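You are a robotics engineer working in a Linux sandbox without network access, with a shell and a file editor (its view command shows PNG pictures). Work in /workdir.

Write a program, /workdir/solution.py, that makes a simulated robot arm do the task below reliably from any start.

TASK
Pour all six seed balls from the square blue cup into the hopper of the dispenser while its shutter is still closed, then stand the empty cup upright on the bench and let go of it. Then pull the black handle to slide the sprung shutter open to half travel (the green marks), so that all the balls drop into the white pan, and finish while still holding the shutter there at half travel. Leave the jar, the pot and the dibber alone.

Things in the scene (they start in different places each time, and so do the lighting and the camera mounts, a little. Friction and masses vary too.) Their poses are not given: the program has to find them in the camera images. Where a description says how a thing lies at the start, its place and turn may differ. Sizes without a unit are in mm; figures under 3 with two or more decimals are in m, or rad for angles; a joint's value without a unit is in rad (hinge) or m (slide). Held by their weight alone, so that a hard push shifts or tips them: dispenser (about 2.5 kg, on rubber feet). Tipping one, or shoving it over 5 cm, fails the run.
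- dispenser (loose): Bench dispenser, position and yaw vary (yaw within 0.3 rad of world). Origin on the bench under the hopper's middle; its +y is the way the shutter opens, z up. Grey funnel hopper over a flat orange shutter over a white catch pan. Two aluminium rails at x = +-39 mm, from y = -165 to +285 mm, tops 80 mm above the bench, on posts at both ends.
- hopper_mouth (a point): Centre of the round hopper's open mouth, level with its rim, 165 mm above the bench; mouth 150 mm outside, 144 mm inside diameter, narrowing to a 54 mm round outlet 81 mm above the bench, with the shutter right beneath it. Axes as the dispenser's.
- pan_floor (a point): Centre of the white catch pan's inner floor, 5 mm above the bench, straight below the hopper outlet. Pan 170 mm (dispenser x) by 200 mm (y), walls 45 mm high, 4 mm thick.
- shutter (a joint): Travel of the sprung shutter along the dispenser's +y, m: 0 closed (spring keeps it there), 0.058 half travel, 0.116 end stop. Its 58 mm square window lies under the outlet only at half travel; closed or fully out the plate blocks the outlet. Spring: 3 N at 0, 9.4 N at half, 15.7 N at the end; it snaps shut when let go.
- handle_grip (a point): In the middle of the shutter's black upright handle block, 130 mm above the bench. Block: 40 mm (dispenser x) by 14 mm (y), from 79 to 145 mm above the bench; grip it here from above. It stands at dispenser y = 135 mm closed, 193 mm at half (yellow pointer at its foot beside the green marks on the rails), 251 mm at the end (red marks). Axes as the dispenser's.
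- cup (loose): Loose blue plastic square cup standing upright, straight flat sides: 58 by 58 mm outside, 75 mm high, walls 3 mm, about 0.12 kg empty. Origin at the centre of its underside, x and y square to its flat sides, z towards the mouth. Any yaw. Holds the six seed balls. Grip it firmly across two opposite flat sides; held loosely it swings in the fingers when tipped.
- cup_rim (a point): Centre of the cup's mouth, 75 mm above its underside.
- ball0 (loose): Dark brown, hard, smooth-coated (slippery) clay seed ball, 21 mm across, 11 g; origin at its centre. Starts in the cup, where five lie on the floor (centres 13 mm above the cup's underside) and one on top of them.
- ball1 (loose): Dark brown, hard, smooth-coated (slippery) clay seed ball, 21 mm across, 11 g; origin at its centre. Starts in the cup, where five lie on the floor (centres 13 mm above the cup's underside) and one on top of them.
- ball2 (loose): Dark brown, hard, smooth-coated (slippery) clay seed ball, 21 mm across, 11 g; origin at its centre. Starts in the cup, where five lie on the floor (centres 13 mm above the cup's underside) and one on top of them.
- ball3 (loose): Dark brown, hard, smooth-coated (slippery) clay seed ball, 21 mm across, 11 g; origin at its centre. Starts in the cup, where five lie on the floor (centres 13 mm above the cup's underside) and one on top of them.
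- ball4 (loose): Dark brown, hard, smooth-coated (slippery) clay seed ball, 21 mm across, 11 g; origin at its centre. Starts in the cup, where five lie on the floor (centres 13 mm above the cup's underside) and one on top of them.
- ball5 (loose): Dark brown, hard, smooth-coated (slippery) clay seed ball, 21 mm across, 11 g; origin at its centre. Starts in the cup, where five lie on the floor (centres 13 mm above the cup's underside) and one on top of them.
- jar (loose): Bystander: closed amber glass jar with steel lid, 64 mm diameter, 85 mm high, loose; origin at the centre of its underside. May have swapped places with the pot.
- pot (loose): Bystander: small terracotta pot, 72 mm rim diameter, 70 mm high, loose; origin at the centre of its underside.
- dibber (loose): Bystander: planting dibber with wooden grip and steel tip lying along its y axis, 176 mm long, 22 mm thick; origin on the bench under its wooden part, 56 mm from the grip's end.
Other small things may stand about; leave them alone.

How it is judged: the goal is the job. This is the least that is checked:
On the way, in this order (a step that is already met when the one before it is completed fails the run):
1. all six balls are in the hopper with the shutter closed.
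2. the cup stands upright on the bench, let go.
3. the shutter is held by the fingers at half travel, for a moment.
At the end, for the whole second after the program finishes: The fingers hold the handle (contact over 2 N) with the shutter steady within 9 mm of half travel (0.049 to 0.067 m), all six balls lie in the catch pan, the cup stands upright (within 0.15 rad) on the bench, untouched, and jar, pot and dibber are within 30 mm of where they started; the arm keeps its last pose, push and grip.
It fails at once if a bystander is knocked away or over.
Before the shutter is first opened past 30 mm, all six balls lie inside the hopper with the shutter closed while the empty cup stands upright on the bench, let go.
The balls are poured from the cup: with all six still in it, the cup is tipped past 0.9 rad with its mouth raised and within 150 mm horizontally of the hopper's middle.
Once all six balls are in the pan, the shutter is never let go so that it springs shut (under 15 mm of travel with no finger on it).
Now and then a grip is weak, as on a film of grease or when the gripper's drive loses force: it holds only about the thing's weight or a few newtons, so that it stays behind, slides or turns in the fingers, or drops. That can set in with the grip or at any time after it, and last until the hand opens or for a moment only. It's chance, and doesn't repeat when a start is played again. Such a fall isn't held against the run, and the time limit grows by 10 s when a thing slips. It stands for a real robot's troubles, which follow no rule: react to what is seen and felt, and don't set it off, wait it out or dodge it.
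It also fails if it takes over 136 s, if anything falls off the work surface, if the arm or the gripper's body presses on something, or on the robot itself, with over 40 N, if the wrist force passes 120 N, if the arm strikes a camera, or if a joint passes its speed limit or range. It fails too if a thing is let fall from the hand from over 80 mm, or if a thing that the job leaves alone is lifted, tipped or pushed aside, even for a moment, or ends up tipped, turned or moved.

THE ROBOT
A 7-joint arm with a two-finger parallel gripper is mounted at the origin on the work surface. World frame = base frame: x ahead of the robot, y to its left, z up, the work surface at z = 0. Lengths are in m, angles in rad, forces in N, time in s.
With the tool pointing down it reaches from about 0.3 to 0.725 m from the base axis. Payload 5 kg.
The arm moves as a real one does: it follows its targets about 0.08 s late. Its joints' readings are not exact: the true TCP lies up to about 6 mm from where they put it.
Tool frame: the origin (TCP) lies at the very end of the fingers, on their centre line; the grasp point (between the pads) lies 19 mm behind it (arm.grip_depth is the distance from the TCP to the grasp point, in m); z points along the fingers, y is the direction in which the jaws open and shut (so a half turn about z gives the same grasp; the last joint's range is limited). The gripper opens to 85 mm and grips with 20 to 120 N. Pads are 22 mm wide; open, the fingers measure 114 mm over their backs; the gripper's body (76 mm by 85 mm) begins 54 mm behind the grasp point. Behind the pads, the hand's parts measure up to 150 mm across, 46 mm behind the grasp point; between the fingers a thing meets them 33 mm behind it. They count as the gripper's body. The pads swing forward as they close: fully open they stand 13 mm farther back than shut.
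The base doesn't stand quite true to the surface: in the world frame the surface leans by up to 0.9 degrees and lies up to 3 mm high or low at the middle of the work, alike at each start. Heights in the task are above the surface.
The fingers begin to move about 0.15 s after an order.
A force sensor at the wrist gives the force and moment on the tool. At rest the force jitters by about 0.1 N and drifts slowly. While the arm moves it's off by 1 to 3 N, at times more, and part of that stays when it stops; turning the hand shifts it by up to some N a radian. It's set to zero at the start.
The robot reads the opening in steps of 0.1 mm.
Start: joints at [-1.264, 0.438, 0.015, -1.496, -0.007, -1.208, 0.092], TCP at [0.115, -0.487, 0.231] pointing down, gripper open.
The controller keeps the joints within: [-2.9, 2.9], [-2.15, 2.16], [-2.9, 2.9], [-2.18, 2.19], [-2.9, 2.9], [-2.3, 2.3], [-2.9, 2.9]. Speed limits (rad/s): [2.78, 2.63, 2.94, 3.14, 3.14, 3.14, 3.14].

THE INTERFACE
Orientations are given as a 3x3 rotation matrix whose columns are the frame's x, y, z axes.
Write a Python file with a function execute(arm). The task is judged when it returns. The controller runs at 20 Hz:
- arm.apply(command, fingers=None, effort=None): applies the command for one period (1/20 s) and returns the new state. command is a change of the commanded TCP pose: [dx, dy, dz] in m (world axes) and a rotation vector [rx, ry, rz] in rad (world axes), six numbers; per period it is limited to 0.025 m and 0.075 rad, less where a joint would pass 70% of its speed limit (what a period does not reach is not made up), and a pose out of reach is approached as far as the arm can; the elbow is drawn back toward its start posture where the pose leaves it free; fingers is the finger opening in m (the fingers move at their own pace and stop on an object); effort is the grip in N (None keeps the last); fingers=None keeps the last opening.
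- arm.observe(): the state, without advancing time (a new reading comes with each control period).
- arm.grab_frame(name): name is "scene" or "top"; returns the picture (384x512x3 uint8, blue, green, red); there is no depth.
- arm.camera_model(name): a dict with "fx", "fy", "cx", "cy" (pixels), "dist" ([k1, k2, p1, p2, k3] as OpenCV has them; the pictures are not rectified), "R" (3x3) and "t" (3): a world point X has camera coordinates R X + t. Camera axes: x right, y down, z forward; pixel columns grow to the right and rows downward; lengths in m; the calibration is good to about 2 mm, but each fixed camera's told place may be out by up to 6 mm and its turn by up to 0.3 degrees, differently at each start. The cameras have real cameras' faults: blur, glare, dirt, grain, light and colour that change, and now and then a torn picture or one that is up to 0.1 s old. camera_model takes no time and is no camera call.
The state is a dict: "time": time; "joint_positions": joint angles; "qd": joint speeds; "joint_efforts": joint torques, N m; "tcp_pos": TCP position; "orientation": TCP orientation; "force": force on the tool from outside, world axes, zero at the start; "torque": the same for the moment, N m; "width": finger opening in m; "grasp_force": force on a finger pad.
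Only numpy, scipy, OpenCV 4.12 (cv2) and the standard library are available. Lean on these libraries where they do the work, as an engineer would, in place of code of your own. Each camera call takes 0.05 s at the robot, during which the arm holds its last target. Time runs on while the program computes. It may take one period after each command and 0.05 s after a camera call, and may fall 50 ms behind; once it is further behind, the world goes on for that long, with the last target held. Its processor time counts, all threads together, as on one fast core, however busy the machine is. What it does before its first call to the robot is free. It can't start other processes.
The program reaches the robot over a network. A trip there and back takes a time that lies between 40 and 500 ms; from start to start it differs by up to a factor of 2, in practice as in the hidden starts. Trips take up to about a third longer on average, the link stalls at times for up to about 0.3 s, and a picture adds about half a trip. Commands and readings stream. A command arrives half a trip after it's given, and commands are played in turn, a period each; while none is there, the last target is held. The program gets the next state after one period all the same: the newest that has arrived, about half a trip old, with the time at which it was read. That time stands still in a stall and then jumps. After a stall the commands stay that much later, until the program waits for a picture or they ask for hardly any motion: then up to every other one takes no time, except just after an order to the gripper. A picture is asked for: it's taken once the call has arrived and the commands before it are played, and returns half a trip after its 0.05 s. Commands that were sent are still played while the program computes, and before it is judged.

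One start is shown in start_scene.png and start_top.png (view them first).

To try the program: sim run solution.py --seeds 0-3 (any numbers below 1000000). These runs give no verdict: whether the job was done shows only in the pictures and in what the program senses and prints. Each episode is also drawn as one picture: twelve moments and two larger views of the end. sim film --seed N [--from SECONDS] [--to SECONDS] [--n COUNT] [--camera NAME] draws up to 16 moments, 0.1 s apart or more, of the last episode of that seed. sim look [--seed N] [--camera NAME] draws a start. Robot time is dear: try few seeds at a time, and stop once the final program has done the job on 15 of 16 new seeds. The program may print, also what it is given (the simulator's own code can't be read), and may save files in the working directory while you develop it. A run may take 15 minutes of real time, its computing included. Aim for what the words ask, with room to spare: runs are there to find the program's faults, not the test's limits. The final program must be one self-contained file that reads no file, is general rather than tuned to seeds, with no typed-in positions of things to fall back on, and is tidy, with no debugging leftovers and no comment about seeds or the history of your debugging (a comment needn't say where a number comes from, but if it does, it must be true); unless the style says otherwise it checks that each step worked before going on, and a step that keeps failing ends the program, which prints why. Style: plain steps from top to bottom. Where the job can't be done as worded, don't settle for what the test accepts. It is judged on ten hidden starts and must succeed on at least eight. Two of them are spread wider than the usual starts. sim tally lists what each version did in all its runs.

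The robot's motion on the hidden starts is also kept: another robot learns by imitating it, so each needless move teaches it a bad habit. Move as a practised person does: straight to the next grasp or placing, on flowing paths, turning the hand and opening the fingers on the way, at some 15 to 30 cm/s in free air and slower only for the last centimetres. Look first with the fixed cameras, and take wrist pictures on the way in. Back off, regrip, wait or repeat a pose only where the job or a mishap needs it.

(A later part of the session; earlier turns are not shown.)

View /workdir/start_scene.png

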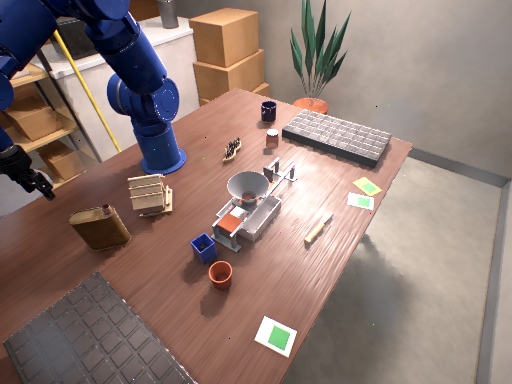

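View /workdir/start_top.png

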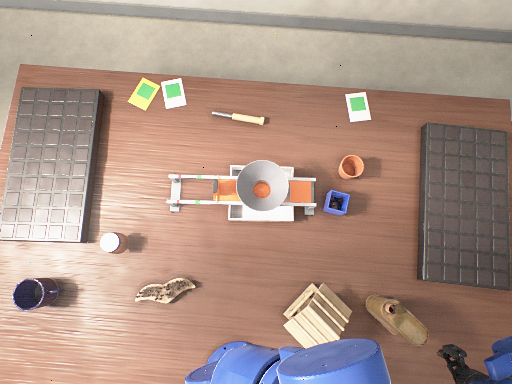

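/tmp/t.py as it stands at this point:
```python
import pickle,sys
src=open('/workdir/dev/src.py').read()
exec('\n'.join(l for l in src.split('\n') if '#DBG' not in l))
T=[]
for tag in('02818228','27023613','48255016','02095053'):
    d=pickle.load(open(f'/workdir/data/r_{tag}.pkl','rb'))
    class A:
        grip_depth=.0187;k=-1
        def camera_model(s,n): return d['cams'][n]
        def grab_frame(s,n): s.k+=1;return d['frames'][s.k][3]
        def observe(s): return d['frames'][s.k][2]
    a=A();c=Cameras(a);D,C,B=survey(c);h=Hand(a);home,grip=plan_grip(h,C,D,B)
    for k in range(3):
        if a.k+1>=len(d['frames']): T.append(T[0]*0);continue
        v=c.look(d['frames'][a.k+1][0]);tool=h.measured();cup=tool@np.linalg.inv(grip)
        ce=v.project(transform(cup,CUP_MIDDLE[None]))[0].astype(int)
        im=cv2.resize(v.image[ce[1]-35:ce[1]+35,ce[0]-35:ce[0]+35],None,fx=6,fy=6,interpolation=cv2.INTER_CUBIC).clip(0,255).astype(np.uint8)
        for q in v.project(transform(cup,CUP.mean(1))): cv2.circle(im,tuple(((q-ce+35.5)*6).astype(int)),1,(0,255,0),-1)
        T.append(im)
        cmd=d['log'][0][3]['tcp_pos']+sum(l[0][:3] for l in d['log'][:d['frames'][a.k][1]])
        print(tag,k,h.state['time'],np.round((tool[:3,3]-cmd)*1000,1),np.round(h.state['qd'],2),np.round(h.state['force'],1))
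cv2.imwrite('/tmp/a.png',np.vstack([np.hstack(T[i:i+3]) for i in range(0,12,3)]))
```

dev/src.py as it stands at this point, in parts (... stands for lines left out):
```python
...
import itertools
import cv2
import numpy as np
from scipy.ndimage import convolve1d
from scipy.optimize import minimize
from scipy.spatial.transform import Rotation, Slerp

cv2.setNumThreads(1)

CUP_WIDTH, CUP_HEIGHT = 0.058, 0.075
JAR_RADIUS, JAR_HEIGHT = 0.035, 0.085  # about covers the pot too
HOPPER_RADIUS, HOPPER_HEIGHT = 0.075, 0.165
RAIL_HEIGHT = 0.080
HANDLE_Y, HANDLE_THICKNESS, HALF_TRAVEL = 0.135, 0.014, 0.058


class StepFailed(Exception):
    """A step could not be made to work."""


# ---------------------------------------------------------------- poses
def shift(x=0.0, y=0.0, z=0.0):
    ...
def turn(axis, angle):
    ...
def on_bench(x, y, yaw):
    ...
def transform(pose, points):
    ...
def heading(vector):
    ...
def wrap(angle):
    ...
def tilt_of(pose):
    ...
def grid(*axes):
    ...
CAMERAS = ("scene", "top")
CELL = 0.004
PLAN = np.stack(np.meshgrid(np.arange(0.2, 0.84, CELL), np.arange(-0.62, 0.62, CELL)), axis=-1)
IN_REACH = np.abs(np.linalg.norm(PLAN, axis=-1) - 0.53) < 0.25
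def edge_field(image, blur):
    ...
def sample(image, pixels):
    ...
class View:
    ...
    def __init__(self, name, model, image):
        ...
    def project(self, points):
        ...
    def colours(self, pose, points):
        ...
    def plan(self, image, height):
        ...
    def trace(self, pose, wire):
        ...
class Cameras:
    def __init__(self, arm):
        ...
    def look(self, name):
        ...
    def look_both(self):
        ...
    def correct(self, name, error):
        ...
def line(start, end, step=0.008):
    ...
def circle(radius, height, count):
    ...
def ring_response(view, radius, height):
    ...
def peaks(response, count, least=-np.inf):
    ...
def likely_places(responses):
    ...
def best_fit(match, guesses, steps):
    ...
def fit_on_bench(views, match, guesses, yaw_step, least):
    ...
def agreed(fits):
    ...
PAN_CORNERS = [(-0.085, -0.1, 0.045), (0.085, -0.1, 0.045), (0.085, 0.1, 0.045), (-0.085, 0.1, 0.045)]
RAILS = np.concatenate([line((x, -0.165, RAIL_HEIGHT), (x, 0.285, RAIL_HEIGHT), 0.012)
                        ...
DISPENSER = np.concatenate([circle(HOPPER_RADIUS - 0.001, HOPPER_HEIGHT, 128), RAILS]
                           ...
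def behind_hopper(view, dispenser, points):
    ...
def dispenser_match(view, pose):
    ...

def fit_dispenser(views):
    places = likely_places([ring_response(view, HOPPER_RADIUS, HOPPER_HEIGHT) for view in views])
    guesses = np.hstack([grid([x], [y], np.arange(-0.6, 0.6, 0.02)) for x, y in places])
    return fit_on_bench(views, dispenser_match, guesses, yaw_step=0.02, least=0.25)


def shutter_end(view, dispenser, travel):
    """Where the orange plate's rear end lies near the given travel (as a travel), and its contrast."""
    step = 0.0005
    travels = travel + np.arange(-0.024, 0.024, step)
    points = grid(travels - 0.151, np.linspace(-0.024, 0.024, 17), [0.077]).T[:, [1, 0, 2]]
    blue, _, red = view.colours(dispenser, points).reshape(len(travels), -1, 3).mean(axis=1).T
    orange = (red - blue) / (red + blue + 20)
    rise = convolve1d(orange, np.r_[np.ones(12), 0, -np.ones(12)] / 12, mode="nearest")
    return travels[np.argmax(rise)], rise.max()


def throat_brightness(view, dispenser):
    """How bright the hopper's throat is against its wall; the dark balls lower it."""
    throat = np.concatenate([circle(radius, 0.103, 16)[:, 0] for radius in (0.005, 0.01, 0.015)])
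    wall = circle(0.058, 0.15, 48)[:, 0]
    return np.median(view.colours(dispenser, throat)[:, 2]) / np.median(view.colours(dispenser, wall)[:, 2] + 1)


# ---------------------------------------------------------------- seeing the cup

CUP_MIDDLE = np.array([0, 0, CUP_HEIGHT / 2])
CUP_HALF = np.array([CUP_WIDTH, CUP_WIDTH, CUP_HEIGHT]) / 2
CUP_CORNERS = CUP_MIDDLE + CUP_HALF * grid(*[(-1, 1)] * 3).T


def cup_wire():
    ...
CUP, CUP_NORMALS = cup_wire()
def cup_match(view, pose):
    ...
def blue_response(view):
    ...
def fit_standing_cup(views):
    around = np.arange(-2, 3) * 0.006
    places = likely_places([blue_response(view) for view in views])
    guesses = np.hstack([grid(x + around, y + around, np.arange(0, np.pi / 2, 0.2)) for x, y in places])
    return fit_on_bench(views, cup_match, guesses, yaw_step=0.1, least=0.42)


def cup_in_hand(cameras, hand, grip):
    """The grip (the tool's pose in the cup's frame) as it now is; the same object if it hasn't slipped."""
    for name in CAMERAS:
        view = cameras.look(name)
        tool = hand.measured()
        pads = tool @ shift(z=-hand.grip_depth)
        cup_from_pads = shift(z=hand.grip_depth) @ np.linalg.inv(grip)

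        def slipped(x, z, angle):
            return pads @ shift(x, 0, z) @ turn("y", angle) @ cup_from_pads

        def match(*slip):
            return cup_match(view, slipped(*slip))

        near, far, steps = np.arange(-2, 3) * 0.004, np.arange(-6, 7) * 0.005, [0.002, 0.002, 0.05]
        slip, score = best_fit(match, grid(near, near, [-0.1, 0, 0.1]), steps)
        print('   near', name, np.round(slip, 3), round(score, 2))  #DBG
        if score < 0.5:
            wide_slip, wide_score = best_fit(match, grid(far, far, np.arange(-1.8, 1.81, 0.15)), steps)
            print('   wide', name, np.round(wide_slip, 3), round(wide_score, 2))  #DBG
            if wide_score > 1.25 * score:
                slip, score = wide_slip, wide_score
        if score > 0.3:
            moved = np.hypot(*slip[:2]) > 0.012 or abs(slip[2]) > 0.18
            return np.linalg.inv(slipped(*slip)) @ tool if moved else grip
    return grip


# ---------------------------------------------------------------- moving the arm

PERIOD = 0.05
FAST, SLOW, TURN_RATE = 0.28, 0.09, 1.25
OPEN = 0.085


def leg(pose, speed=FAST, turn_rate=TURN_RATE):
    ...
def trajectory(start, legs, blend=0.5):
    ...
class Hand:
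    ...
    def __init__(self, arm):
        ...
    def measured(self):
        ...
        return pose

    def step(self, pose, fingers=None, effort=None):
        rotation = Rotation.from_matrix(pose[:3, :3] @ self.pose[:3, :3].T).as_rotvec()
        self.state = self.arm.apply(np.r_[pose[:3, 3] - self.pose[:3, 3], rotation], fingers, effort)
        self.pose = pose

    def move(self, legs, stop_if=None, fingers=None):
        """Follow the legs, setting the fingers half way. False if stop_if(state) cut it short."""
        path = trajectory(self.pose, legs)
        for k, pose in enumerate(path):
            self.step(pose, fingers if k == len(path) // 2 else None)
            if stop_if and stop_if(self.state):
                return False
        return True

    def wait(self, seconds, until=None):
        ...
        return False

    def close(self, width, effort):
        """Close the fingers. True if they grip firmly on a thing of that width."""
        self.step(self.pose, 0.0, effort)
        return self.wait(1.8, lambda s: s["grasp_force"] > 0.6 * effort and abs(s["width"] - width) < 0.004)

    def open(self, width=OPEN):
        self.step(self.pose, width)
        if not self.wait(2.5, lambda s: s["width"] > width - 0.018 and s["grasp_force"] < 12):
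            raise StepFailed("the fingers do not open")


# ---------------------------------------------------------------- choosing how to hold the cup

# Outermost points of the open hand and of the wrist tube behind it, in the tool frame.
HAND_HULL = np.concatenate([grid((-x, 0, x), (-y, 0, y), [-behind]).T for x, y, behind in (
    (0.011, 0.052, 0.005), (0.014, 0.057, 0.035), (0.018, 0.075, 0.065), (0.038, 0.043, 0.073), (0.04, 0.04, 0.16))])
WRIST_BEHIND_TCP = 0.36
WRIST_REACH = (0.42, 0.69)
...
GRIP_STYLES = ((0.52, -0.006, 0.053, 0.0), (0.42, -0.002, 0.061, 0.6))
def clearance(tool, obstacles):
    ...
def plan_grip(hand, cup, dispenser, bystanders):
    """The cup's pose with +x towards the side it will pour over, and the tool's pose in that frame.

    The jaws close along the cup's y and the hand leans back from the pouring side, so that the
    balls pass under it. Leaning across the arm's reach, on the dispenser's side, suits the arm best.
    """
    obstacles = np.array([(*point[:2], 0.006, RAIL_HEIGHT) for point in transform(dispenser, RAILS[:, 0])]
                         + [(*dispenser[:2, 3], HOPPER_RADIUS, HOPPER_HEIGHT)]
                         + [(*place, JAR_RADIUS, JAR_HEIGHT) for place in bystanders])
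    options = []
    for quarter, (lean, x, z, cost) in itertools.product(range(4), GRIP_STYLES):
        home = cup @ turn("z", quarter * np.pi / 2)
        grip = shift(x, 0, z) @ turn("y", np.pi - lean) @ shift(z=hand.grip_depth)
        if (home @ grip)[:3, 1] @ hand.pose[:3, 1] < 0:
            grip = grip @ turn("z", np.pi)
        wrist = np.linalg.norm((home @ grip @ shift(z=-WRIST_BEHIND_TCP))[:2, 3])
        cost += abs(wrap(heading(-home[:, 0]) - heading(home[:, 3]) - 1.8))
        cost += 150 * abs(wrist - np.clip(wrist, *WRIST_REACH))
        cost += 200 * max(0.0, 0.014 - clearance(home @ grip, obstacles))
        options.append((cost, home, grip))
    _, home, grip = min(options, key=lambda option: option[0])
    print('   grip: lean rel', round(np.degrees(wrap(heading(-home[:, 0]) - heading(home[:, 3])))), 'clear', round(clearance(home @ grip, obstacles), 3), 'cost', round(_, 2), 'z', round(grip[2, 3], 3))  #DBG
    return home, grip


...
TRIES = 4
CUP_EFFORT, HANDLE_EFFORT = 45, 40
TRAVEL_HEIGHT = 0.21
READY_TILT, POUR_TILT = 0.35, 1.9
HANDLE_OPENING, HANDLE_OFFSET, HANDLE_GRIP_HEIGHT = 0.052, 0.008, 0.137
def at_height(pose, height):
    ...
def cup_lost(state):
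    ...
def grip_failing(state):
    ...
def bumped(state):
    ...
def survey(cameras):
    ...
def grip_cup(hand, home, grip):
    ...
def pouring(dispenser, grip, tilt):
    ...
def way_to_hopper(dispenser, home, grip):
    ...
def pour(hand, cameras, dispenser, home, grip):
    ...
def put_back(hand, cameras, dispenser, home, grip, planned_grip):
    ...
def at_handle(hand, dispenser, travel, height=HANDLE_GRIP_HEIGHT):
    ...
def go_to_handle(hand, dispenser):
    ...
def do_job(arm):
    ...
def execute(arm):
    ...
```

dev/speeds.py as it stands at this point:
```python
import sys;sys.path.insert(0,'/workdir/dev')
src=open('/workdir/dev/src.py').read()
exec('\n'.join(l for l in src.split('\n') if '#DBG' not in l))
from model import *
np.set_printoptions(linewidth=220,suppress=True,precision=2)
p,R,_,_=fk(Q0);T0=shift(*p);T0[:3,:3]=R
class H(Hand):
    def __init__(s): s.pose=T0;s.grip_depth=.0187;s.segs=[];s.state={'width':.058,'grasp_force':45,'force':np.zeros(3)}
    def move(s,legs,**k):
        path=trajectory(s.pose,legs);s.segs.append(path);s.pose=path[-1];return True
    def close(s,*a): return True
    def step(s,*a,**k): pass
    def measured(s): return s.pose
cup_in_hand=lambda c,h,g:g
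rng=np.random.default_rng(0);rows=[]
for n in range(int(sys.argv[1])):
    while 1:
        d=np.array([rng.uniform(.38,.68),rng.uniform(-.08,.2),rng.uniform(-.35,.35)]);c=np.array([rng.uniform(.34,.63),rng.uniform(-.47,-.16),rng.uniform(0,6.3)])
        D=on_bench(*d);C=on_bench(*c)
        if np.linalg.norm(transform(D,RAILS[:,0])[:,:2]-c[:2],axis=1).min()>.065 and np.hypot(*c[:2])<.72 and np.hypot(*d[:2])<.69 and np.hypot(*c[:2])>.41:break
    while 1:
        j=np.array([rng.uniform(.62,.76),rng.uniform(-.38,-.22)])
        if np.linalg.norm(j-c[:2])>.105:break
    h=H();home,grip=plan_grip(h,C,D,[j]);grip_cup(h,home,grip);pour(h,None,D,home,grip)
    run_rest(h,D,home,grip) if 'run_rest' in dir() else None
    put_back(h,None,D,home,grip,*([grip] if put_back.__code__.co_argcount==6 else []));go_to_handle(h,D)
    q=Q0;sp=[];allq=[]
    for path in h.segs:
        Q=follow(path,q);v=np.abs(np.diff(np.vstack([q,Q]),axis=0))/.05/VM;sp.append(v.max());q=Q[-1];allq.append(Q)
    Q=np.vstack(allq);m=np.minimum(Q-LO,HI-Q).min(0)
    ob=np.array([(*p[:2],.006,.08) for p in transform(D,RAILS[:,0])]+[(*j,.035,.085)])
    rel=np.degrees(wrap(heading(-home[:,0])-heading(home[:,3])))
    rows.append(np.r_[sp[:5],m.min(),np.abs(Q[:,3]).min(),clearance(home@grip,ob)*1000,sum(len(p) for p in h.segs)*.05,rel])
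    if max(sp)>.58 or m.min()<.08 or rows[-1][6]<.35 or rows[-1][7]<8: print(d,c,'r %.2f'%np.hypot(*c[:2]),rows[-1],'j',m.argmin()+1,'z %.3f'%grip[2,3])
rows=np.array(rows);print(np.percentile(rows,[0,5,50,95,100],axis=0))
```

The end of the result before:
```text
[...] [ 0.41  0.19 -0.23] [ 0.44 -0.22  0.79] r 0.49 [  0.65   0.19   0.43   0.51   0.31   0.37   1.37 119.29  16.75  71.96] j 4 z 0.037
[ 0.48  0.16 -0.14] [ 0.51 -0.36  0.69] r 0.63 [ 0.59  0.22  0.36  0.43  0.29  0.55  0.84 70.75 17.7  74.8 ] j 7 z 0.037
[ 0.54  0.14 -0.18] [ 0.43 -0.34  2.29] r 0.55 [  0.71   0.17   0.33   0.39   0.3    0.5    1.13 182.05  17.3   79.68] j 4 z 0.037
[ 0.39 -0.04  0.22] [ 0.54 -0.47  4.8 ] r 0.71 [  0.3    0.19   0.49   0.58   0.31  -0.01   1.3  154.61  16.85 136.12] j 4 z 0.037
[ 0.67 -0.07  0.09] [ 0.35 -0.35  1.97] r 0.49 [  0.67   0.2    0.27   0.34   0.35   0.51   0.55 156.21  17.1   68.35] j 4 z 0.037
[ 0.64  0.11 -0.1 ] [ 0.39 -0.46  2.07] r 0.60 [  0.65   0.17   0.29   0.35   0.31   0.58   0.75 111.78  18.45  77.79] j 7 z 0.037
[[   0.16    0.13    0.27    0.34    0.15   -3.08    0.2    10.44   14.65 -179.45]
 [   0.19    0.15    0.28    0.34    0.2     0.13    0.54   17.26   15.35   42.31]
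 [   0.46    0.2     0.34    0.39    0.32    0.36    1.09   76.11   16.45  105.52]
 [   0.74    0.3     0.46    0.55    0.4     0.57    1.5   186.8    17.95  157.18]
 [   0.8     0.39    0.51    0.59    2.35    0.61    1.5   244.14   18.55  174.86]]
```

```bash
cd /workdir; cat > /tmp/t.py <<'E'
import pickle,sys
src=open('/workdir/dev/src.py').read()
exec('\n'.join(l for l in src.split('\n') if '#DBG' not in l))
rows=[]
for tag in('02818228','27023613','02095053'):
    d=pickle.load(open(f'/workdir/data/r_{tag}.pkl','rb'))
    class A:
        grip_depth=.0187;k=-1
        def camera_model(s,n): return d['cams'][n]
        def grab_frame(s,n): s.k+=1;return d['frames'][s.k][3]
    a=A();c=Cameras(a);D,C,B=survey(c)
    for n in(0,1):
      T=[]
      for k,P in((n,D@[0,0,.1,1]),(n-4,D@[0,0,.1,1]),(n-2,D@[0,0,.1,1]),(n,C@[0,0,.03,1]),(n-4,C@[0,0,.03,1])):
        v=View(CAMERAS[n],c.models[CAMERAS[n]],d['frames'][k][3]);ce=v.project(P[:3]).round().astype(int)
        im=cv2.resize(v.image[ce[1]-20:ce[1]+20,ce[0]-20:ce[0]+20],None,fx=7,fy=7,interpolation=cv2.INTER_CUBIC).clip(0,255).astype(np.uint8)
        cv2.circle(im,tuple(((v.project(P[:3])-ce+20.5)*7).astype(int)),2,(0,255,0),-1);T.append(im)
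      rows.append(np.hstack(T))
cv2.imwrite('/tmp/a.png',np.vstack(rows))
E
python3 /tmp/t.py
```

View /tmp/a.png

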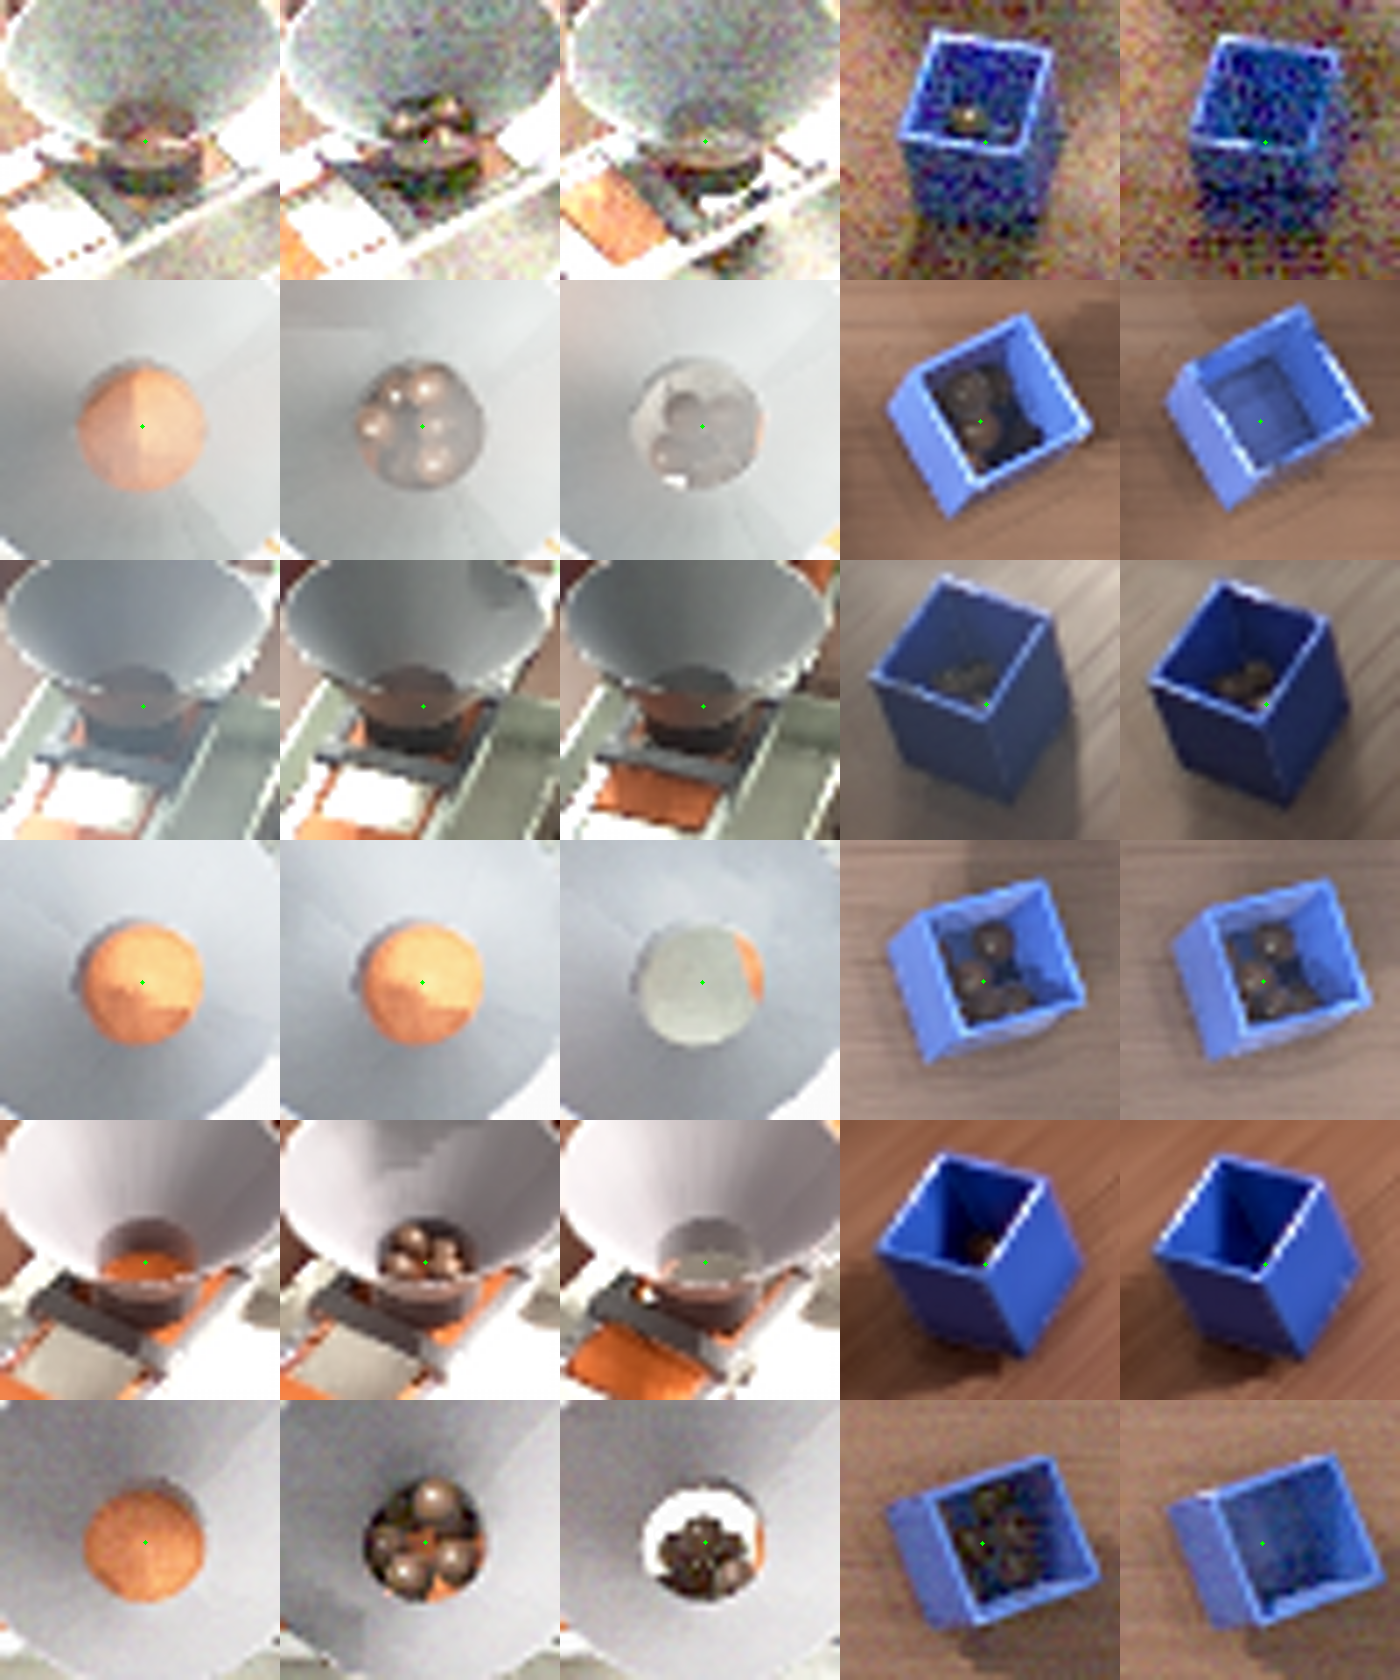

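```bash
cd /workdir; python3 - <<'E'
s=open('dev/src.py').read()
def cut(a,b,new):
    global s
    i=s.index(a);j=s.index(b,i) if b else len(s);s=s[:i]+new+s[j:]
cut('def shutter_end','# ---------------------------------------------------------------- seeing the cup','''def shutter_travel(views, dispenser):
    """The travel of a shutter near half way, from where its orange rear end lies; None if unseen."""
    travels = HALF_TRAVEL + np.arange(-0.03, 0.03, 0.0005)
    points = grid(travels + SHUTTER_END_Y, np.linspace(-0.024, 0.024, 17), [0.077]).T[:, [1, 0, 2]]
    found, contrasts = [], []
    for view in views:
        blue, _, red = view.colours(dispenser, points).reshape(len(travels), -1, 3).mean(axis=1).T
        rise = convolve1d((red - blue) / (red + blue + 20), np.r_[np.ones(12), 0, -np.ones(12)] / 12, mode="nearest")
        print('   shutter', view.name, round(travels[np.argmax(rise)], 4), round(rise.max(), 2))  #DBG
        if rise.max() > 0.07:
            found.append(travels[np.argmax(rise)])
            contrasts.append(rise.max())
    if not found or np.ptp(found) > 0.01:
        return None
    return np.average(found, weights=contrasts)


def disc(radius, height):
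    return np.concatenate([circle(share * radius, height, round(24 * share))[:, 0] for share in (0.25, 0.5, 0.75, 1)])


def outlet_bare(top, dispenser):
    """Whether the closed shutter plainly shows through the outlet, with no balls on it."""
    outlet = top.colours(dispenser, disc(0.02, RAIL_HEIGHT))
    wall = np.median(top.colours(dispenser, circle(0.058, 0.15, 48)[:, 0]), axis=0)
    orange = (outlet[:, 2] > 0.85 * wall[2]) & (outlet[:, 2] / wall[2] > outlet[:, 0] / wall[0] + 0.3)
    print('   outlet orange', round(orange.mean(), 2))  #DBG
    return orange.mean() > 0.85


def throat(scene, dispenser):
    """The look of the hopper's throat from the side, relative to its wall."""
    smooth = cv2.GaussianBlur(scene.image, (0, 0), 0.8)
    inside, wall = (sample(smooth, scene.project(transform(dispenser, points)))
                    for points in (disc(0.017, 0.11), disc(0.02, 0.14)))
    return inside / (np.median(wall, axis=0) + 10)


''')
s=s.replace("HANDLE_Y, HANDLE_THICKNESS, HALF_TRAVEL = 0.135, 0.014, 0.058\n","HANDLE_Y, HANDLE_THICKNESS = 0.135, 0.014\nSHUTTER_END_Y, HALF_TRAVEL = -0.151, 0.058\n")
cut('def cup_in_hand','# ---------------------------------------------------------------- moving','''def balls_left(top, cup):
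    """Whether brown shows in the mouth of the standing cup, seen from above."""
    def blue_over_red(points):
        colours = cv2.GaussianBlur(top.colours(cup, points.T).reshape(-1, 13, 3), (0, 0), 1)
        return colours[..., 0] - colours[..., 2]

    across = np.linspace(-0.018, 0.018, 13)
    inside = blue_over_red(grid(across, across, [CUP_HEIGHT - 0.01]))
    rim = top.colours(cup, CUP[CUP[:, 0, 2] > CUP_HEIGHT - 0.001, 0] * (0.88, 0.88, 1))
    blue = np.median(rim[:, 0] - rim[:, 2])
    print('   cup brown', round(np.mean(inside < 0.15 * blue), 2), 'blue', round(blue), 'min', round(inside.min()))  #DBG
    return blue > 20 and np.mean(inside < 0.15 * blue) > 0.1


def slipped_grip(cameras, hand, grip):
    """The tool's pose in the held cup's frame, if the cup is seen to have slid or turned; else None."""
    cup_from_pads = shift(z=hand.grip_depth) @ np.linalg.inv(grip)
    for name in CAMERAS:
        view = cameras.look(name)
        tool = hand.measured()

        def cup_at(x, y, z, angle):
            return tool @ shift(x, y, z - hand.grip_depth) @ turn("y", angle) @ cup_from_pads

        def match(x, y, z, angle):
            """Distance along the line of sight hardly shows, so small slips are preferred."""
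            return cup_match(view, cup_at(x, y, z, angle)) - 40 * (x * x + z * z) - 400 * y * y

        near, far = np.arange(-2, 3) * 0.004, np.arange(-5, 6) * 0.006
        steps = [0.003, 0.003, 0.003, 0.06]
        slip, score = best_fit(match, grid(near, near[::2], near, [0]), steps)
        print('   near', name, np.round(slip, 3), round(score, 2))  #DBG
        if score < 0.42:
            big_slip, big_score = best_fit(match, grid(far, [0], far, np.arange(-1.8, 1.81, 0.2)), steps)
            print('   wide', name, np.round(big_slip, 3), round(big_score, 2))  #DBG
            if big_score > max(score + 0.08, 0.3):
                slip, score = big_slip, big_score
        if score > 0.27:
            moved = np.hypot(slip[0], slip[2]) > 0.014 or abs(slip[3]) > 0.25
            return np.linalg.inv(cup_at(slip[0], 0, *slip[2:])) @ tool if moved else None
    return None


''')
cut('    def move(self','    def wait','''    def move(self, legs, stop_if=None, fingers=None, effort=None, before_end=0.0):
        """Follow the legs, with an order to the fingers `before_end` seconds before the end.

        Returns False if stop_if(state) cut the move short.
        """
        path = trajectory(self.pose, legs)
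        order_at = max(0, len(path) - 1 - round(before_end / PERIOD))
        for k, pose in enumerate(path):
            self.step(pose, *((fingers, effort) if k == order_at else ()))
            if stop_if and stop_if(self.state):
                return False
        return True

''')
cut('    def open(self','# ---------------------------------------------------------------- choosing','''    def open(self, width=OPEN):
        self.step(self.pose, width)
        if not self.wait(2.5, lambda s: s["width"] > width - 0.02):
            raise StepFailed("the fingers do not open")


''')
s=s.replace('''        if (home @ grip)[:3, 1] @ hand.pose[:3, 1] < 0:
            grip = grip @ turn("z", np.pi)
''','''        # Of the two half turns, take the one from which the last joint can turn on to the handle.
        if np.cos(heading((home @ grip)[:, 1]) - heading(-dispenser[:, 1]) + 1.0) < 0:
            grip = grip @ turn("z", np.pi)
''')
cut('TRIES = 4',None,'''TRIES = 4
CUP_EFFORT, SET_DOWN_EFFORT, HANDLE_EFFORT = 45, 20, 35
TRAVEL_HEIGHT = 0.21
READY_TILT, POUR_TILT, EMPTYING_TILT = 0.35, 1.9, 1.72
HANDLE_OPENING, HANDLE_GRIP_HEIGHT = 0.052, 0.134


def at_height(pose, height):
    return shift(z=height - pose[2, 3]) @ pose


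def turned_towards(pose, goal, share):
    """The pose with its orientation turned that share of the way to the goal's."""
    turned = pose.copy()
    turned[:3, :3] = Slerp((0, 1), Rotation.from_matrix([pose[:3, :3], goal[:3, :3]]))(share).as_matrix()
    return turned


def cup_lost(state):
    return state["width"] < CUP_WIDTH - 0.008


def grip_failing(state):
    return cup_lost(state) or state["grasp_force"] < 0.25 * CUP_EFFORT


def bumped(state):
    return np.linalg.norm(state["force"]) > 12


def survey(cameras):
    """Find the dispenser, the cup and the round things beside it, and make the two cameras agree."""
    for _ in range(2 * TRIES):
        views = cameras.look_both()
        dispenser_fits = fit_dispenser(views)
        dispenser, cup = agreed(dispenser_fits), agreed(fit_standing_cup(views))
        if dispenser is not None and cup is not None:
            break
    else:
        raise StepFailed("the dispenser and the upright cup were not both found")
    rings = sum(ring_response(view, JAR_RADIUS - 0.002, JAR_HEIGHT - 0.005) for view in views)
    beside_cup = np.abs(np.linalg.norm(PLAN - cup[:2, 3], axis=-1) - 0.13) < 0.055
    bystanders = peaks(rings * beside_cup, 2, least=0.45)
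    outlet_bare(views[1], dispenser), balls_left(views[1], cup)  #DBG
    for name, fit in dispenser_fits.items():
        cameras.correct(name, fit[:2] - dispenser[:2, 3])
    return dispenser, cup, bystanders, throat(views[0], dispenser)


def find_cup_again(cameras):
    """The standing cup's pose, and the views it was found in."""
    for _ in range(TRIES):
        views = cameras.look_both()
        cup = agreed(fit_standing_cup(views))
        if cup is not None:
            return cup, views
    raise StepFailed("the cup does not stand upright on the bench")


def grip_cup(hand, home, grip):
    """Come down on the cup and close on it. True if it is firmly held."""
    grasp = home @ grip
    away = (hand.pose - grasp)[:2, 3]
    distance = np.linalg.norm(away)
    legs = [leg(shift(z=0.045) @ grasp, 0.22), leg(grasp, SLOW)]
    if distance > 0.05:
        approach = shift(*0.05 * away / distance) @ at_height(grasp, TRAVEL_HEIGHT)
        swing = wrap(heading(grasp[:, 1]) - heading(hand.pose[:, 1]))
        last_joint_turn = abs(swing - heading(grasp[:, 3]) + heading(hand.pose[:, 3]))
        speed = min(FAST, distance * 0.85 / (last_joint_turn + 1e-3))
        legs = [leg(turned_towards(approach, hand.pose, 0.1), speed, 1.0), leg(shift(z=0.09) @ grasp)] + legs
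    else:
        legs = [leg(at_height(grasp, hand.pose[2, 3]), turn_rate=0.8)] + legs
    return hand.move(legs, stop_if=bumped, fingers=OPEN, before_end=10) and hand.close(CUP_WIDTH, CUP_EFFORT)


def pouring(dispenser, grip, tilt):
    """The tool's pose with the cup tipped so far, its lip just short of the hopper's middle."""
    direction = heading(dispenser[:, 3]) - 1.65
    cup = (on_bench(*dispenser[:2, 3], direction) @ shift(x=-0.022) @ turn("y", tilt)
           @ shift(-CUP_WIDTH / 2, 0, -CUP_HEIGHT))
    lowest = min(transform(cup, CUP_CORNERS)[:, 2].min(), transform(cup @ grip, HAND_HULL)[:, 2].min())
    gap = np.interp(tilt, (READY_TILT, 1.2), (0.035, 0.017))
    return shift(z=HOPPER_HEIGHT + gap - lowest) @ cup @ grip


def way_to_hopper(dispenser, home, grip):
    """Tool poses from the cup's place to the hopper: up past its neighbours, then over the rim."""
    grasp, ready = home @ grip, pouring(dispenser, grip, READY_TILT)
    across = (dispenser - home)[:2, 3]
    share = max(0.0, 1 - 0.14 / np.linalg.norm(across))
    before_rim = shift(*share * across, HOPPER_HEIGHT + 0.035) @ turned_towards(grasp, ready, 0.7 * share)
    return [shift(z=0.11) @ grasp, before_rim, ready]


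def pour(hand, cameras, dispenser, home, grip):
    """Carry the cup to the hopper and tip it out. Returns whether it was, and the grip if it slipped."""
    legs = [leg(shift(z=0.02) @ hand.pose, 0.12)] + [leg(pose) for pose in way_to_hopper(dispenser, home, grip)]
    carried = hand.move(legs, stop_if=grip_failing)
    slipped = slipped_grip(cameras, hand, grip)
    if not carried or grip_failing(hand.state) or slipped is not None:
        return False, slipped

    tilts = np.linspace(READY_TILT, POUR_TILT, 12)[1:]
    hand.move([leg(pouring(dispenser, grip, tilt), turn_rate=1.1 if tilt < 1.4 else 0.65) for tilt in tilts],
              stop_if=grip_failing)
    slipped = slipped_grip(cameras, hand, grip)
    cup = hand.pose @ np.linalg.inv(grip if slipped is None else slipped)
    return not cup_lost(hand.state) and tilt_of(cup) > EMPTYING_TILT, slipped


def way_back(hand, dispenser, home, grip):
    """Tool poses that right the cup and bring it, from wherever it is, to just over its place."""
    def distance(tool):
        return np.linalg.norm((tool @ np.linalg.inv(grip) - home)[:2, 3])

    poses = [pose for pose in reversed(way_to_hopper(dispenser, home, grip))
             if distance(pose) < distance(hand.pose) + 0.03 and distance(hand.pose) > 0.02]
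    if len(poses) == 3:
        tilts = np.arange(tilt_of(hand.pose @ np.linalg.inv(grip)) - 0.15, READY_TILT, -0.15)
        poses = [pouring(dispenser, grip, tilt) for tilt in tilts] + poses
    return poses + [shift(z=0.035) @ home @ grip]


def put_back(hand, cameras, dispenser, home, grip, slipped):
    """Stand the cup in its place again. A cup that slipped is set down by feel."""
    for _ in range(TRIES):
        if cup_lost(hand.state):
            return
        if slipped is None:
            legs = [leg(pose) for pose in way_back(hand, dispenser, home, grip)] + [leg(home @ grip, 0.07)]
            hand.move(legs, stop_if=cup_lost, effort=SET_DOWN_EFFORT, before_end=0.7)
        else:
            grip = slipped
            lean = np.arctan2(grip[0, 2], -grip[2, 2])
            yaw = heading(home[:, 0]) if lean > -0.1 else heading(home[:, 3]) - 1.5
            place = on_bench(*home[:2, 3], yaw) @ turn("y", lean - np.clip(lean, -0.85, 0.85))
            place = shift(z=-transform(place, CUP_CORNERS)[:, 2].min()) @ place
            if hand.move([leg(pose, turn_rate=0.8) for pose in way_back(hand, dispenser, place, grip)], stop_if=cup_lost):
                hand.move([leg(shift(z=-0.025) @ place @ grip, 0.015)], effort=SET_DOWN_EFFORT, before_end=10,
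                          stop_if=lambda state: cup_lost(state) or state["force"][2] > 4)
        slipped = slipped_grip(cameras, hand, grip)
        if slipped is None or tilt_of(hand.pose @ np.linalg.inv(slipped)) < 0.35:
            return
    raise StepFailed("the cup keeps turning in the fingers")


def at_handle(hand, dispenser, travel):
    """The tool's pose on the handle, jaws along the slide, leaning sideways as the arm's reach needs."""
    radius = np.linalg.norm((dispenser @ shift(y=HANDLE_Y + HALF_TRAVEL))[:2, 3])
    lean = np.arcsin((radius - np.clip(radius, 0.45, 0.64)) / WRIST_BEHIND_TCP)
    return (dispenser @ shift(0, HANDLE_Y + travel, HANDLE_GRIP_HEIGHT) @ turn("y", -lean) @ turn("x", np.pi)
            @ shift(z=hand.grip_depth))


def go_to_handle(hand, dispenser):
    """Rise, cross over the hopper and lower the half open fingers round the handle."""
    around = at_handle(hand, dispenser, 0.0)
    clear = shift(z=0.05) @ hand.pose
    high = at_height(clear, max(clear[2, 3], 0.14))
    crossing = shift(*0.25 * (around - high)[:2, 3]) @ at_height(high, max(high[2, 3], TRAVEL_HEIGHT))
    hand.move([leg(clear, 0.2), leg(high), leg(turned_towards(crossing, around, 0.25)),
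               leg(at_height(around, TRAVEL_HEIGHT)), leg(shift(z=0.04) @ around, 0.17), leg(around, 0.08)],
              fingers=HANDLE_OPENING, before_end=2.2)


def rise(hand):
    """Lift the open hand clear of the cup, or of the handle and the hopper."""
    low = hand.pose[2, 3] < 0.1
    hand.move([leg(at_height(hand.pose, 0.14 if low else max(hand.pose[2, 3], TRAVEL_HEIGHT)), 0.2)])


def grip_handle(hand):
    """Close on the handle. The hand stays put, so that a finger is behind it even between tries."""
    for _ in range(TRIES):
        if hand.close(HANDLE_THICKNESS, HANDLE_EFFORT):
            return
        hand.open(min(OPEN, hand.state["width"] + 0.03))
    raise StepFailed("no firm grip on the handle")


def handle_held(state):
    return abs(state["width"] - HANDLE_THICKNESS) < 0.004 and state["grasp_force"] > 0.45 * HANDLE_EFFORT


def hold_at_half(hand, cameras, dispenser, empty_throat, full_throat):
    """Pull to half travel, trim it by sight, and see that the hopper has run empty."""
    travel = HALF_TRAVEL - 0.004  # a little short, so that a trim carries on the same way
    hand.move([leg(at_handle(hand, dispenser, travel), SLOW)])
    for _ in range(3 * TRIES):
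        views = cameras.look_both()
        hand.measured()
        seen = shutter_travel(views, dispenser)
        heap = [np.std(now - empty_throat) for now in (throat(views[0], dispenser), full_throat)]
        print('   heap', np.round(heap, 3), 'kin', round((np.linalg.inv(dispenser) @ hand.measured())[1, 3] - HANDLE_Y, 4), np.round(hand.state['force'], 1))  #DBG
        if not handle_held(hand.state):
            print("The grip on the handle gave way; gripping again.")
            hand.open(min(OPEN, hand.state["width"] + 0.03))
            grip_handle(hand)
        elif seen is None:
            continue
        elif abs(seen - HALF_TRAVEL) > 0.0035:
            travel = np.clip(travel + HALF_TRAVEL - seen, HALF_TRAVEL - 0.02, HALF_TRAVEL + 0.02)
            hand.move([leg(at_handle(hand, dispenser, travel), 0.04)])
        else:
            return seen
    raise StepFailed("the shutter was not seen at half travel with the hopper empty")


def do_job(arm):
    cameras = Cameras(arm)
    dispenser, cup, bystanders, empty_throat = survey(cameras)
    hand = Hand(arm)

    # Pour the balls and put the cup back; after a mishap, grip it afresh.
    for _ in range(TRIES):
        home, grip = plan_grip(hand, cup, dispenser, bystanders)
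        poured = False
        if grip_cup(hand, home, grip):
            poured, slipped = pour(hand, cameras, dispenser, home, grip)
            put_back(hand, cameras, dispenser, home, grip, slipped)
        hand.open()
        if poured:
            go_to_handle(hand, dispenser)
        else:
            print("The grip on the cup did not hold.")
            rise(hand)
        cup, (scene, top) = find_cup_again(cameras)
        if poured and not balls_left(top, cup):
            break
        if poured:
            print("There are balls left in the cup.")
            rise(hand)
    else:
        raise StepFailed("the cup could not be emptied into the hopper")
    if outlet_bare(top, dispenser):
        raise StepFailed("the cup is empty, but the balls are not in the hopper")

    # Open the shutter half way and keep it there.
    grip_handle(hand)
    travel = hold_at_half(hand, cameras, dispenser, empty_throat, throat(scene, dispenser))
    print(f"Done: holding the shutter at {1000 * travel:.0f} mm.")


def execute(arm):
    try:
        do_job(arm)
    except StepFailed as failure:
        print("Stopped:", failure)
''')
open('dev/src.py','w').write(s)
t=open('dev/speeds.py').read()
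t=t.replace("cup_in_hand=lambda c,h,g:g","slipped_grip=lambda c,h,g:None").replace("put_back(h,None,D,home,grip,*([grip] if put_back.__code__.co_argcount==6 else []));go_to_handle(h,D)","put_back(h,None,D,home,grip,None);go_to_handle(h,D);h.move([leg(at_handle(h,D,.06),SLOW)])")
t=t.replace("sum(len(p) for p in h.segs)*.05,rel]","sum(len(p) for p in h.segs)*.05,len(h.segs[0])*.05,rel]").replace("max(sp)>.58","max(sp)>.6").replace("np.hypot(*d[:2])<.69","np.hypot(*d[:2])<.70")
open('dev/speeds.py','w').write(t)
E
OMP_NUM_THREADS=1 python3 dev/speeds.py 400
```

```text
[ 0.64  0.13 -0.21] [ 0.36 -0.42  3.12] r 0.55 [  0.61   0.24   0.29   0.35   0.21   0.29   0.65 227.33  18.95   2.35 137.35] j 4 z 0.037
[ 0.68  0.12 -0.11] [ 0.61 -0.25  2.1 ] r 0.66 [  0.25   0.36   0.29   0.36   0.17   0.37   0.34  95.39  17.65   3.4  142.58] j 4 z 0.037
[ 0.61 -0.02  0.25] [ 0.34 -0.41  6.14] r 0.53 [  0.63   0.21   0.31   0.36   0.21   0.27   0.89 233.58  17.5    2.4  132.02] j 4 z 0.037
[ 0.41  0.08 -0.22] [ 0.43 -0.2   3.16] r 0.47 [  0.55   0.23   0.47   0.54   0.29   0.05   1.5   38.93  16.25   2.95 116.47] j 4 z 0.037
[ 0.67  0.17 -0.32] [ 0.47 -0.41  1.91] r 0.63 [  0.31   0.37   0.27   0.36   0.21   0.4    0.28 111.68  19.4    2.75 150.4 ] j 4 z 0.037
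[ 0.68  0.17 -0.24] [ 0.45 -0.34  0.37] r 0.56 [ 0.36  0.55  0.36  0.39  0.25  0.37  0.17 88.15 19.8   3.75 58.87] j 6 z 0.037
[[   0.15    0.13    0.27    0.33    0.14    0.05    0.17    8.18   15.65    2.35 -179.45]
 [   0.16    0.15    0.29    0.34    0.17    0.14    0.59   15.09   16.15    2.65   43.08]
 [   0.38    0.19    0.34    0.4     0.22    0.37    1.18   75.75   17.55    3.15  105.96]
 [   0.52    0.31    0.47    0.56    0.33    0.57    1.5   191.54   19.35    3.55  159.29]
 [   0.63    0.55    0.51    0.59    0.39    0.64    1.5   244.14   20.05    4.1   179.71]]
```

```bash
cd /workdir; sed -i 's/distance \* 0.85 \/ (last_joint_turn + 1e-3))/distance * 1.2 \/ max(last_joint_turn, 1.7))/' dev/src.py; OMP_NUM_THREADS=1 python3 dev/speeds.py 400 | tail -12;  cat dev/src.py dev/z_log.py > dev/v3.py; time sim run dev/v3.py --seeds 1,2,4,5
```

```text
[ 0.68  0.12 -0.11] [ 0.61 -0.25  2.1 ] r 0.66 [  0.25   0.36   0.29   0.36   0.17   0.37   0.34  95.39  17.65   3.4  142.58] j 4 z 0.037
[ 0.41  0.08 -0.22] [ 0.43 -0.2   3.16] r 0.47 [  0.55   0.23   0.47   0.54   0.29   0.05   1.5   38.93  16.25   2.95 116.47] j 4 z 0.037
[0.52 0.13 0.02] [ 0.37 -0.24  0.8 ] r 0.44 [  0.61   0.17   0.34   0.4    0.3    0.31   1.33 109.64  17.25   2.85  79.57] j 4 z 0.037
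[ 0.61 -0.06  0.02] [ 0.38 -0.17  4.4 ] r 0.42 [  0.63   0.27   0.31   0.35   0.39   0.1    0.98 100.8   15.9    2.9   96.39] j 4 z 0.037
[ 0.67  0.17 -0.32] [ 0.47 -0.41  1.91] r 0.63 [  0.29   0.37   0.27   0.36   0.21   0.4    0.28 111.68  19.5    2.85 150.4 ] j 4 z 0.037
[ 0.68  0.17 -0.24] [ 0.45 -0.34  0.37] r 0.56 [ 0.52  0.55  0.36  0.39  0.25  0.37  0.17 88.15 19.2   3.15 58.87] j 6 z 0.037
[ 0.46  0.12 -0.21] [ 0.35 -0.22  1.01] r 0.42 [ 0.63  0.19  0.4   0.47  0.27  0.2   1.48 75.75 16.8   2.85 89.71] j 4 z 0.037
[[   0.15    0.13    0.27    0.33    0.14    0.05    0.17    8.18   15.65    2.75 -179.45]
 [   0.16    0.15    0.29    0.34    0.17    0.14    0.59   15.09   16.15    2.8    43.08]
 [   0.38    0.19    0.34    0.4     0.22    0.37    1.18   75.75   17.45    3.    105.96]
 [   0.57    0.31    0.47    0.56    0.33    0.57    1.5   191.54   19.3     3.4   159.29]
 [   0.63    0.55    0.51    0.59    0.39    0.64    1.5   244.14   20.05    3.65  179.71]]
seed 1: ran (28.77 s, 0.33 s of it while the program computed)
  peaks (forces smoothed over 0.04 s; joint_speed as a share of its limit): {'wrist_N': 21.24, 'joint_speed': 0.41}
  printed:
       fit scene [0.4844 0.1702 0.2964] 0.3
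       fit top [0.4722 0.1777 0.2718] 0.55
       fit scene [ 0.5293 -0.2934  0.2118] 0.61
       fit top [ 0.5253 -0.2844  0.2289] 0.79
       outlet orange 0.9
       cup brown 0.12 blue 19 min -13
       grip: lean rel 131 clear 0.056 cost 0.49 z 0.037
       near scene [-0.002  0.006  0.001 -0.126] 0.54
       near scene [ 0.001  0.001 -0.009  0.024] 0.2
       wide scene [-0.     0.    -0.012  0.021] 0.2
       near top [-0.007 -0.001  0.004  0.019] 0.43
       near scene [ 0.001 -0.     0.    -0.017] 0.58
       fit scene [ 0.5273 -0.2893  0.2454] 0.7
       fit top [ 0.5358 -0.2878  0.2537] 0.78
       cup brown 0.0 blue 121 min 83
       outlet orange 0.12
       shutter scene 0.061 0.26
       shutter top 0.0625 0.27
       heap [0.055 0.131] kin 0.0535 [ 3.5 -6.4 -2.6]
       shutter scene 0.057 0.27
       shutter top 0.058 0.17
       heap [0.083 0.131] kin 0.0502 [  2.1  -2.5 -11.8]
    Done: holding the shutter at 57 mm.
    TAG 27023613
seed 2: ran (30.87 s, 0.4 s of it while the program computed)
  peaks (forces smoothed over 0.04 s; joint_speed as a share of its limit): {'wrist_N': 56.13, 'joint_speed': 0.55}
  printed:
       fit scene [ 0.6282  0.1371 -0.2478] 0.4
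       fit top [ 0.6385  0.1327 -0.243 ] 0.57
       fit scene [ 0.3663 -0.2533  0.5565] 0.77
       fit top [ 0.3758 -0.2598  0.5504] 0.76
       outlet orange 0.87
       cup brown 0.55 blue 65 min -12
       grip: lean rel 66 clear 0.178 cost 0.64 z 0.037
       near scene [-0.006  0.001 -0.001 -0.106] 0.53
       near scene [ 0.003 -0.004  0.005 -0.004] 0.37
       wide scene [ 0.004 -0.004  0.005 -0.001] 0.37
       near scene [-0.     0.001 -0.001 -0.027] 0.59
       fit scene [ 0.3696 -0.2546  0.5574] 0.79
       fit top [ 0.3696 -0.2568  0.5537] 0.73
       cup brown 0.0 blue 88 min 37
       outlet orange 0.13
       shutter scene 0.0615 0.28
       shutter top 0.0645 0.14
       heap [0.285 0.16 ] kin 0.0549 [-0.4 -7.5 -6.5]
       shutter scene 0.056 0.29
       shutter top 0.0585 0.19
       heap [0.286 0.16 ] kin 0.0504 [-2.9 -4.4  3. ]
    Done: holding the shutter at 57 mm.
    TAG 48255016
seed 4: ran (25.31 s, 0.23 s of it while the program computed)
  peaks (forces smoothed over 0.04 s; joint_speed as a share of its limit): {'wrist_N': 16.72, 'joint_speed': 0.5}
  printed:
       fit scene [ 0.515   0.0401 -0.2525] 0.42
       fit top [ 0.5184  0.0362 -0.2543] 0.52
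       fit scene [ 0.4449 -0.2824  1.3341] 0.67
       fit top [ 0.4484 -0.2836  1.3805] 0.61
       outlet orange 1.0
       cup brown 0.7 blue 86 min -24
       grip: lean rel 110 clear 0.076 cost 0.12 z 0.037
       near scene [ 0.003  0.004 -0.004 -0.059] 0.56
       near scene [-0.003  0.001 -0.004  0.015] 0.47
       near scene [ 0.003  0.004  0.001 -0.038] 0.56
       fit scene [ 0.4404 -0.2844  1.318 ] 0.74
       fit top [ 0.441  -0.2821  1.3709] 0.62
       cup brown 0.0 blue 97 min 73
       outlet orange 0.22
       shutter scene 0.0575 0.17
       shutter top 0.0575 0.17
       heap [0.229 0.239] kin 0.0538 [-2.7 -9.4  2.9]
    Done: holding the shutter at 58 mm.
    TAG 42119133
seed 5: ran (28.17 s, 0.5 s of it while the program computed)
  peaks (forces smoothed over 0.04 s; joint_speed as a share of its limit): {'wrist_N': 70.21, 'joint_speed': 0.35}
  printed:
       fit scene [ 0.6251  0.1261 -0.1293] 0.31
       fit top [ 0.6257  0.1281 -0.1288] 0.55
       fit scene [ 0.5245 -0.441   1.4265] 0.64
       fit top [ 0.5283 -0.4418  1.4502] 0.81
       outlet orange 0.98
       cup brown 0.26 blue 120 min -6
       grip: lean rel 122 clear 0.295 cost 0.34 z 0.037
       near scene [-0.008  0.003  0.006 -0.083] 0.42
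       wide scene [-0.008  0.004  0.006 -0.084] 0.42
       near scene [-0.005  0.001  0.002 -0.014] 0.28
       wide scene [-0.007  0.     0.007 -0.17 ] 0.3
       near scene [-0.004 -0.     0.008 -0.013] 0.46
       fit scene [ 0.5263 -0.4442  1.4622] 0.67
       fit top [ 0.5282 -0.4473  1.4552] 0.8
       cup brown 0.0 blue 136 min 68
       outlet orange 0.02
       shutter scene 0.0565 0.25
       shutter top 0.057 0.19
       heap [0.212 0.175] kin 0.0532 [-2.3 -9.6 -6. ]
    Done: holding the shutter at 57 mm.
    TAG 51325395
seed 1 drawn, picture: /workdir/pics/film_32_1.png
seed 2 drawn, picture: /workdir/pics/film_32_2.png
seed 4 drawn, picture: /workdir/pics/film_32_4.png
seed 5 drawn, picture: /workdir/pics/film_32_5.png
4 run

real	0m58.627s
user	0m0.033s
sys	0m0.008s
```

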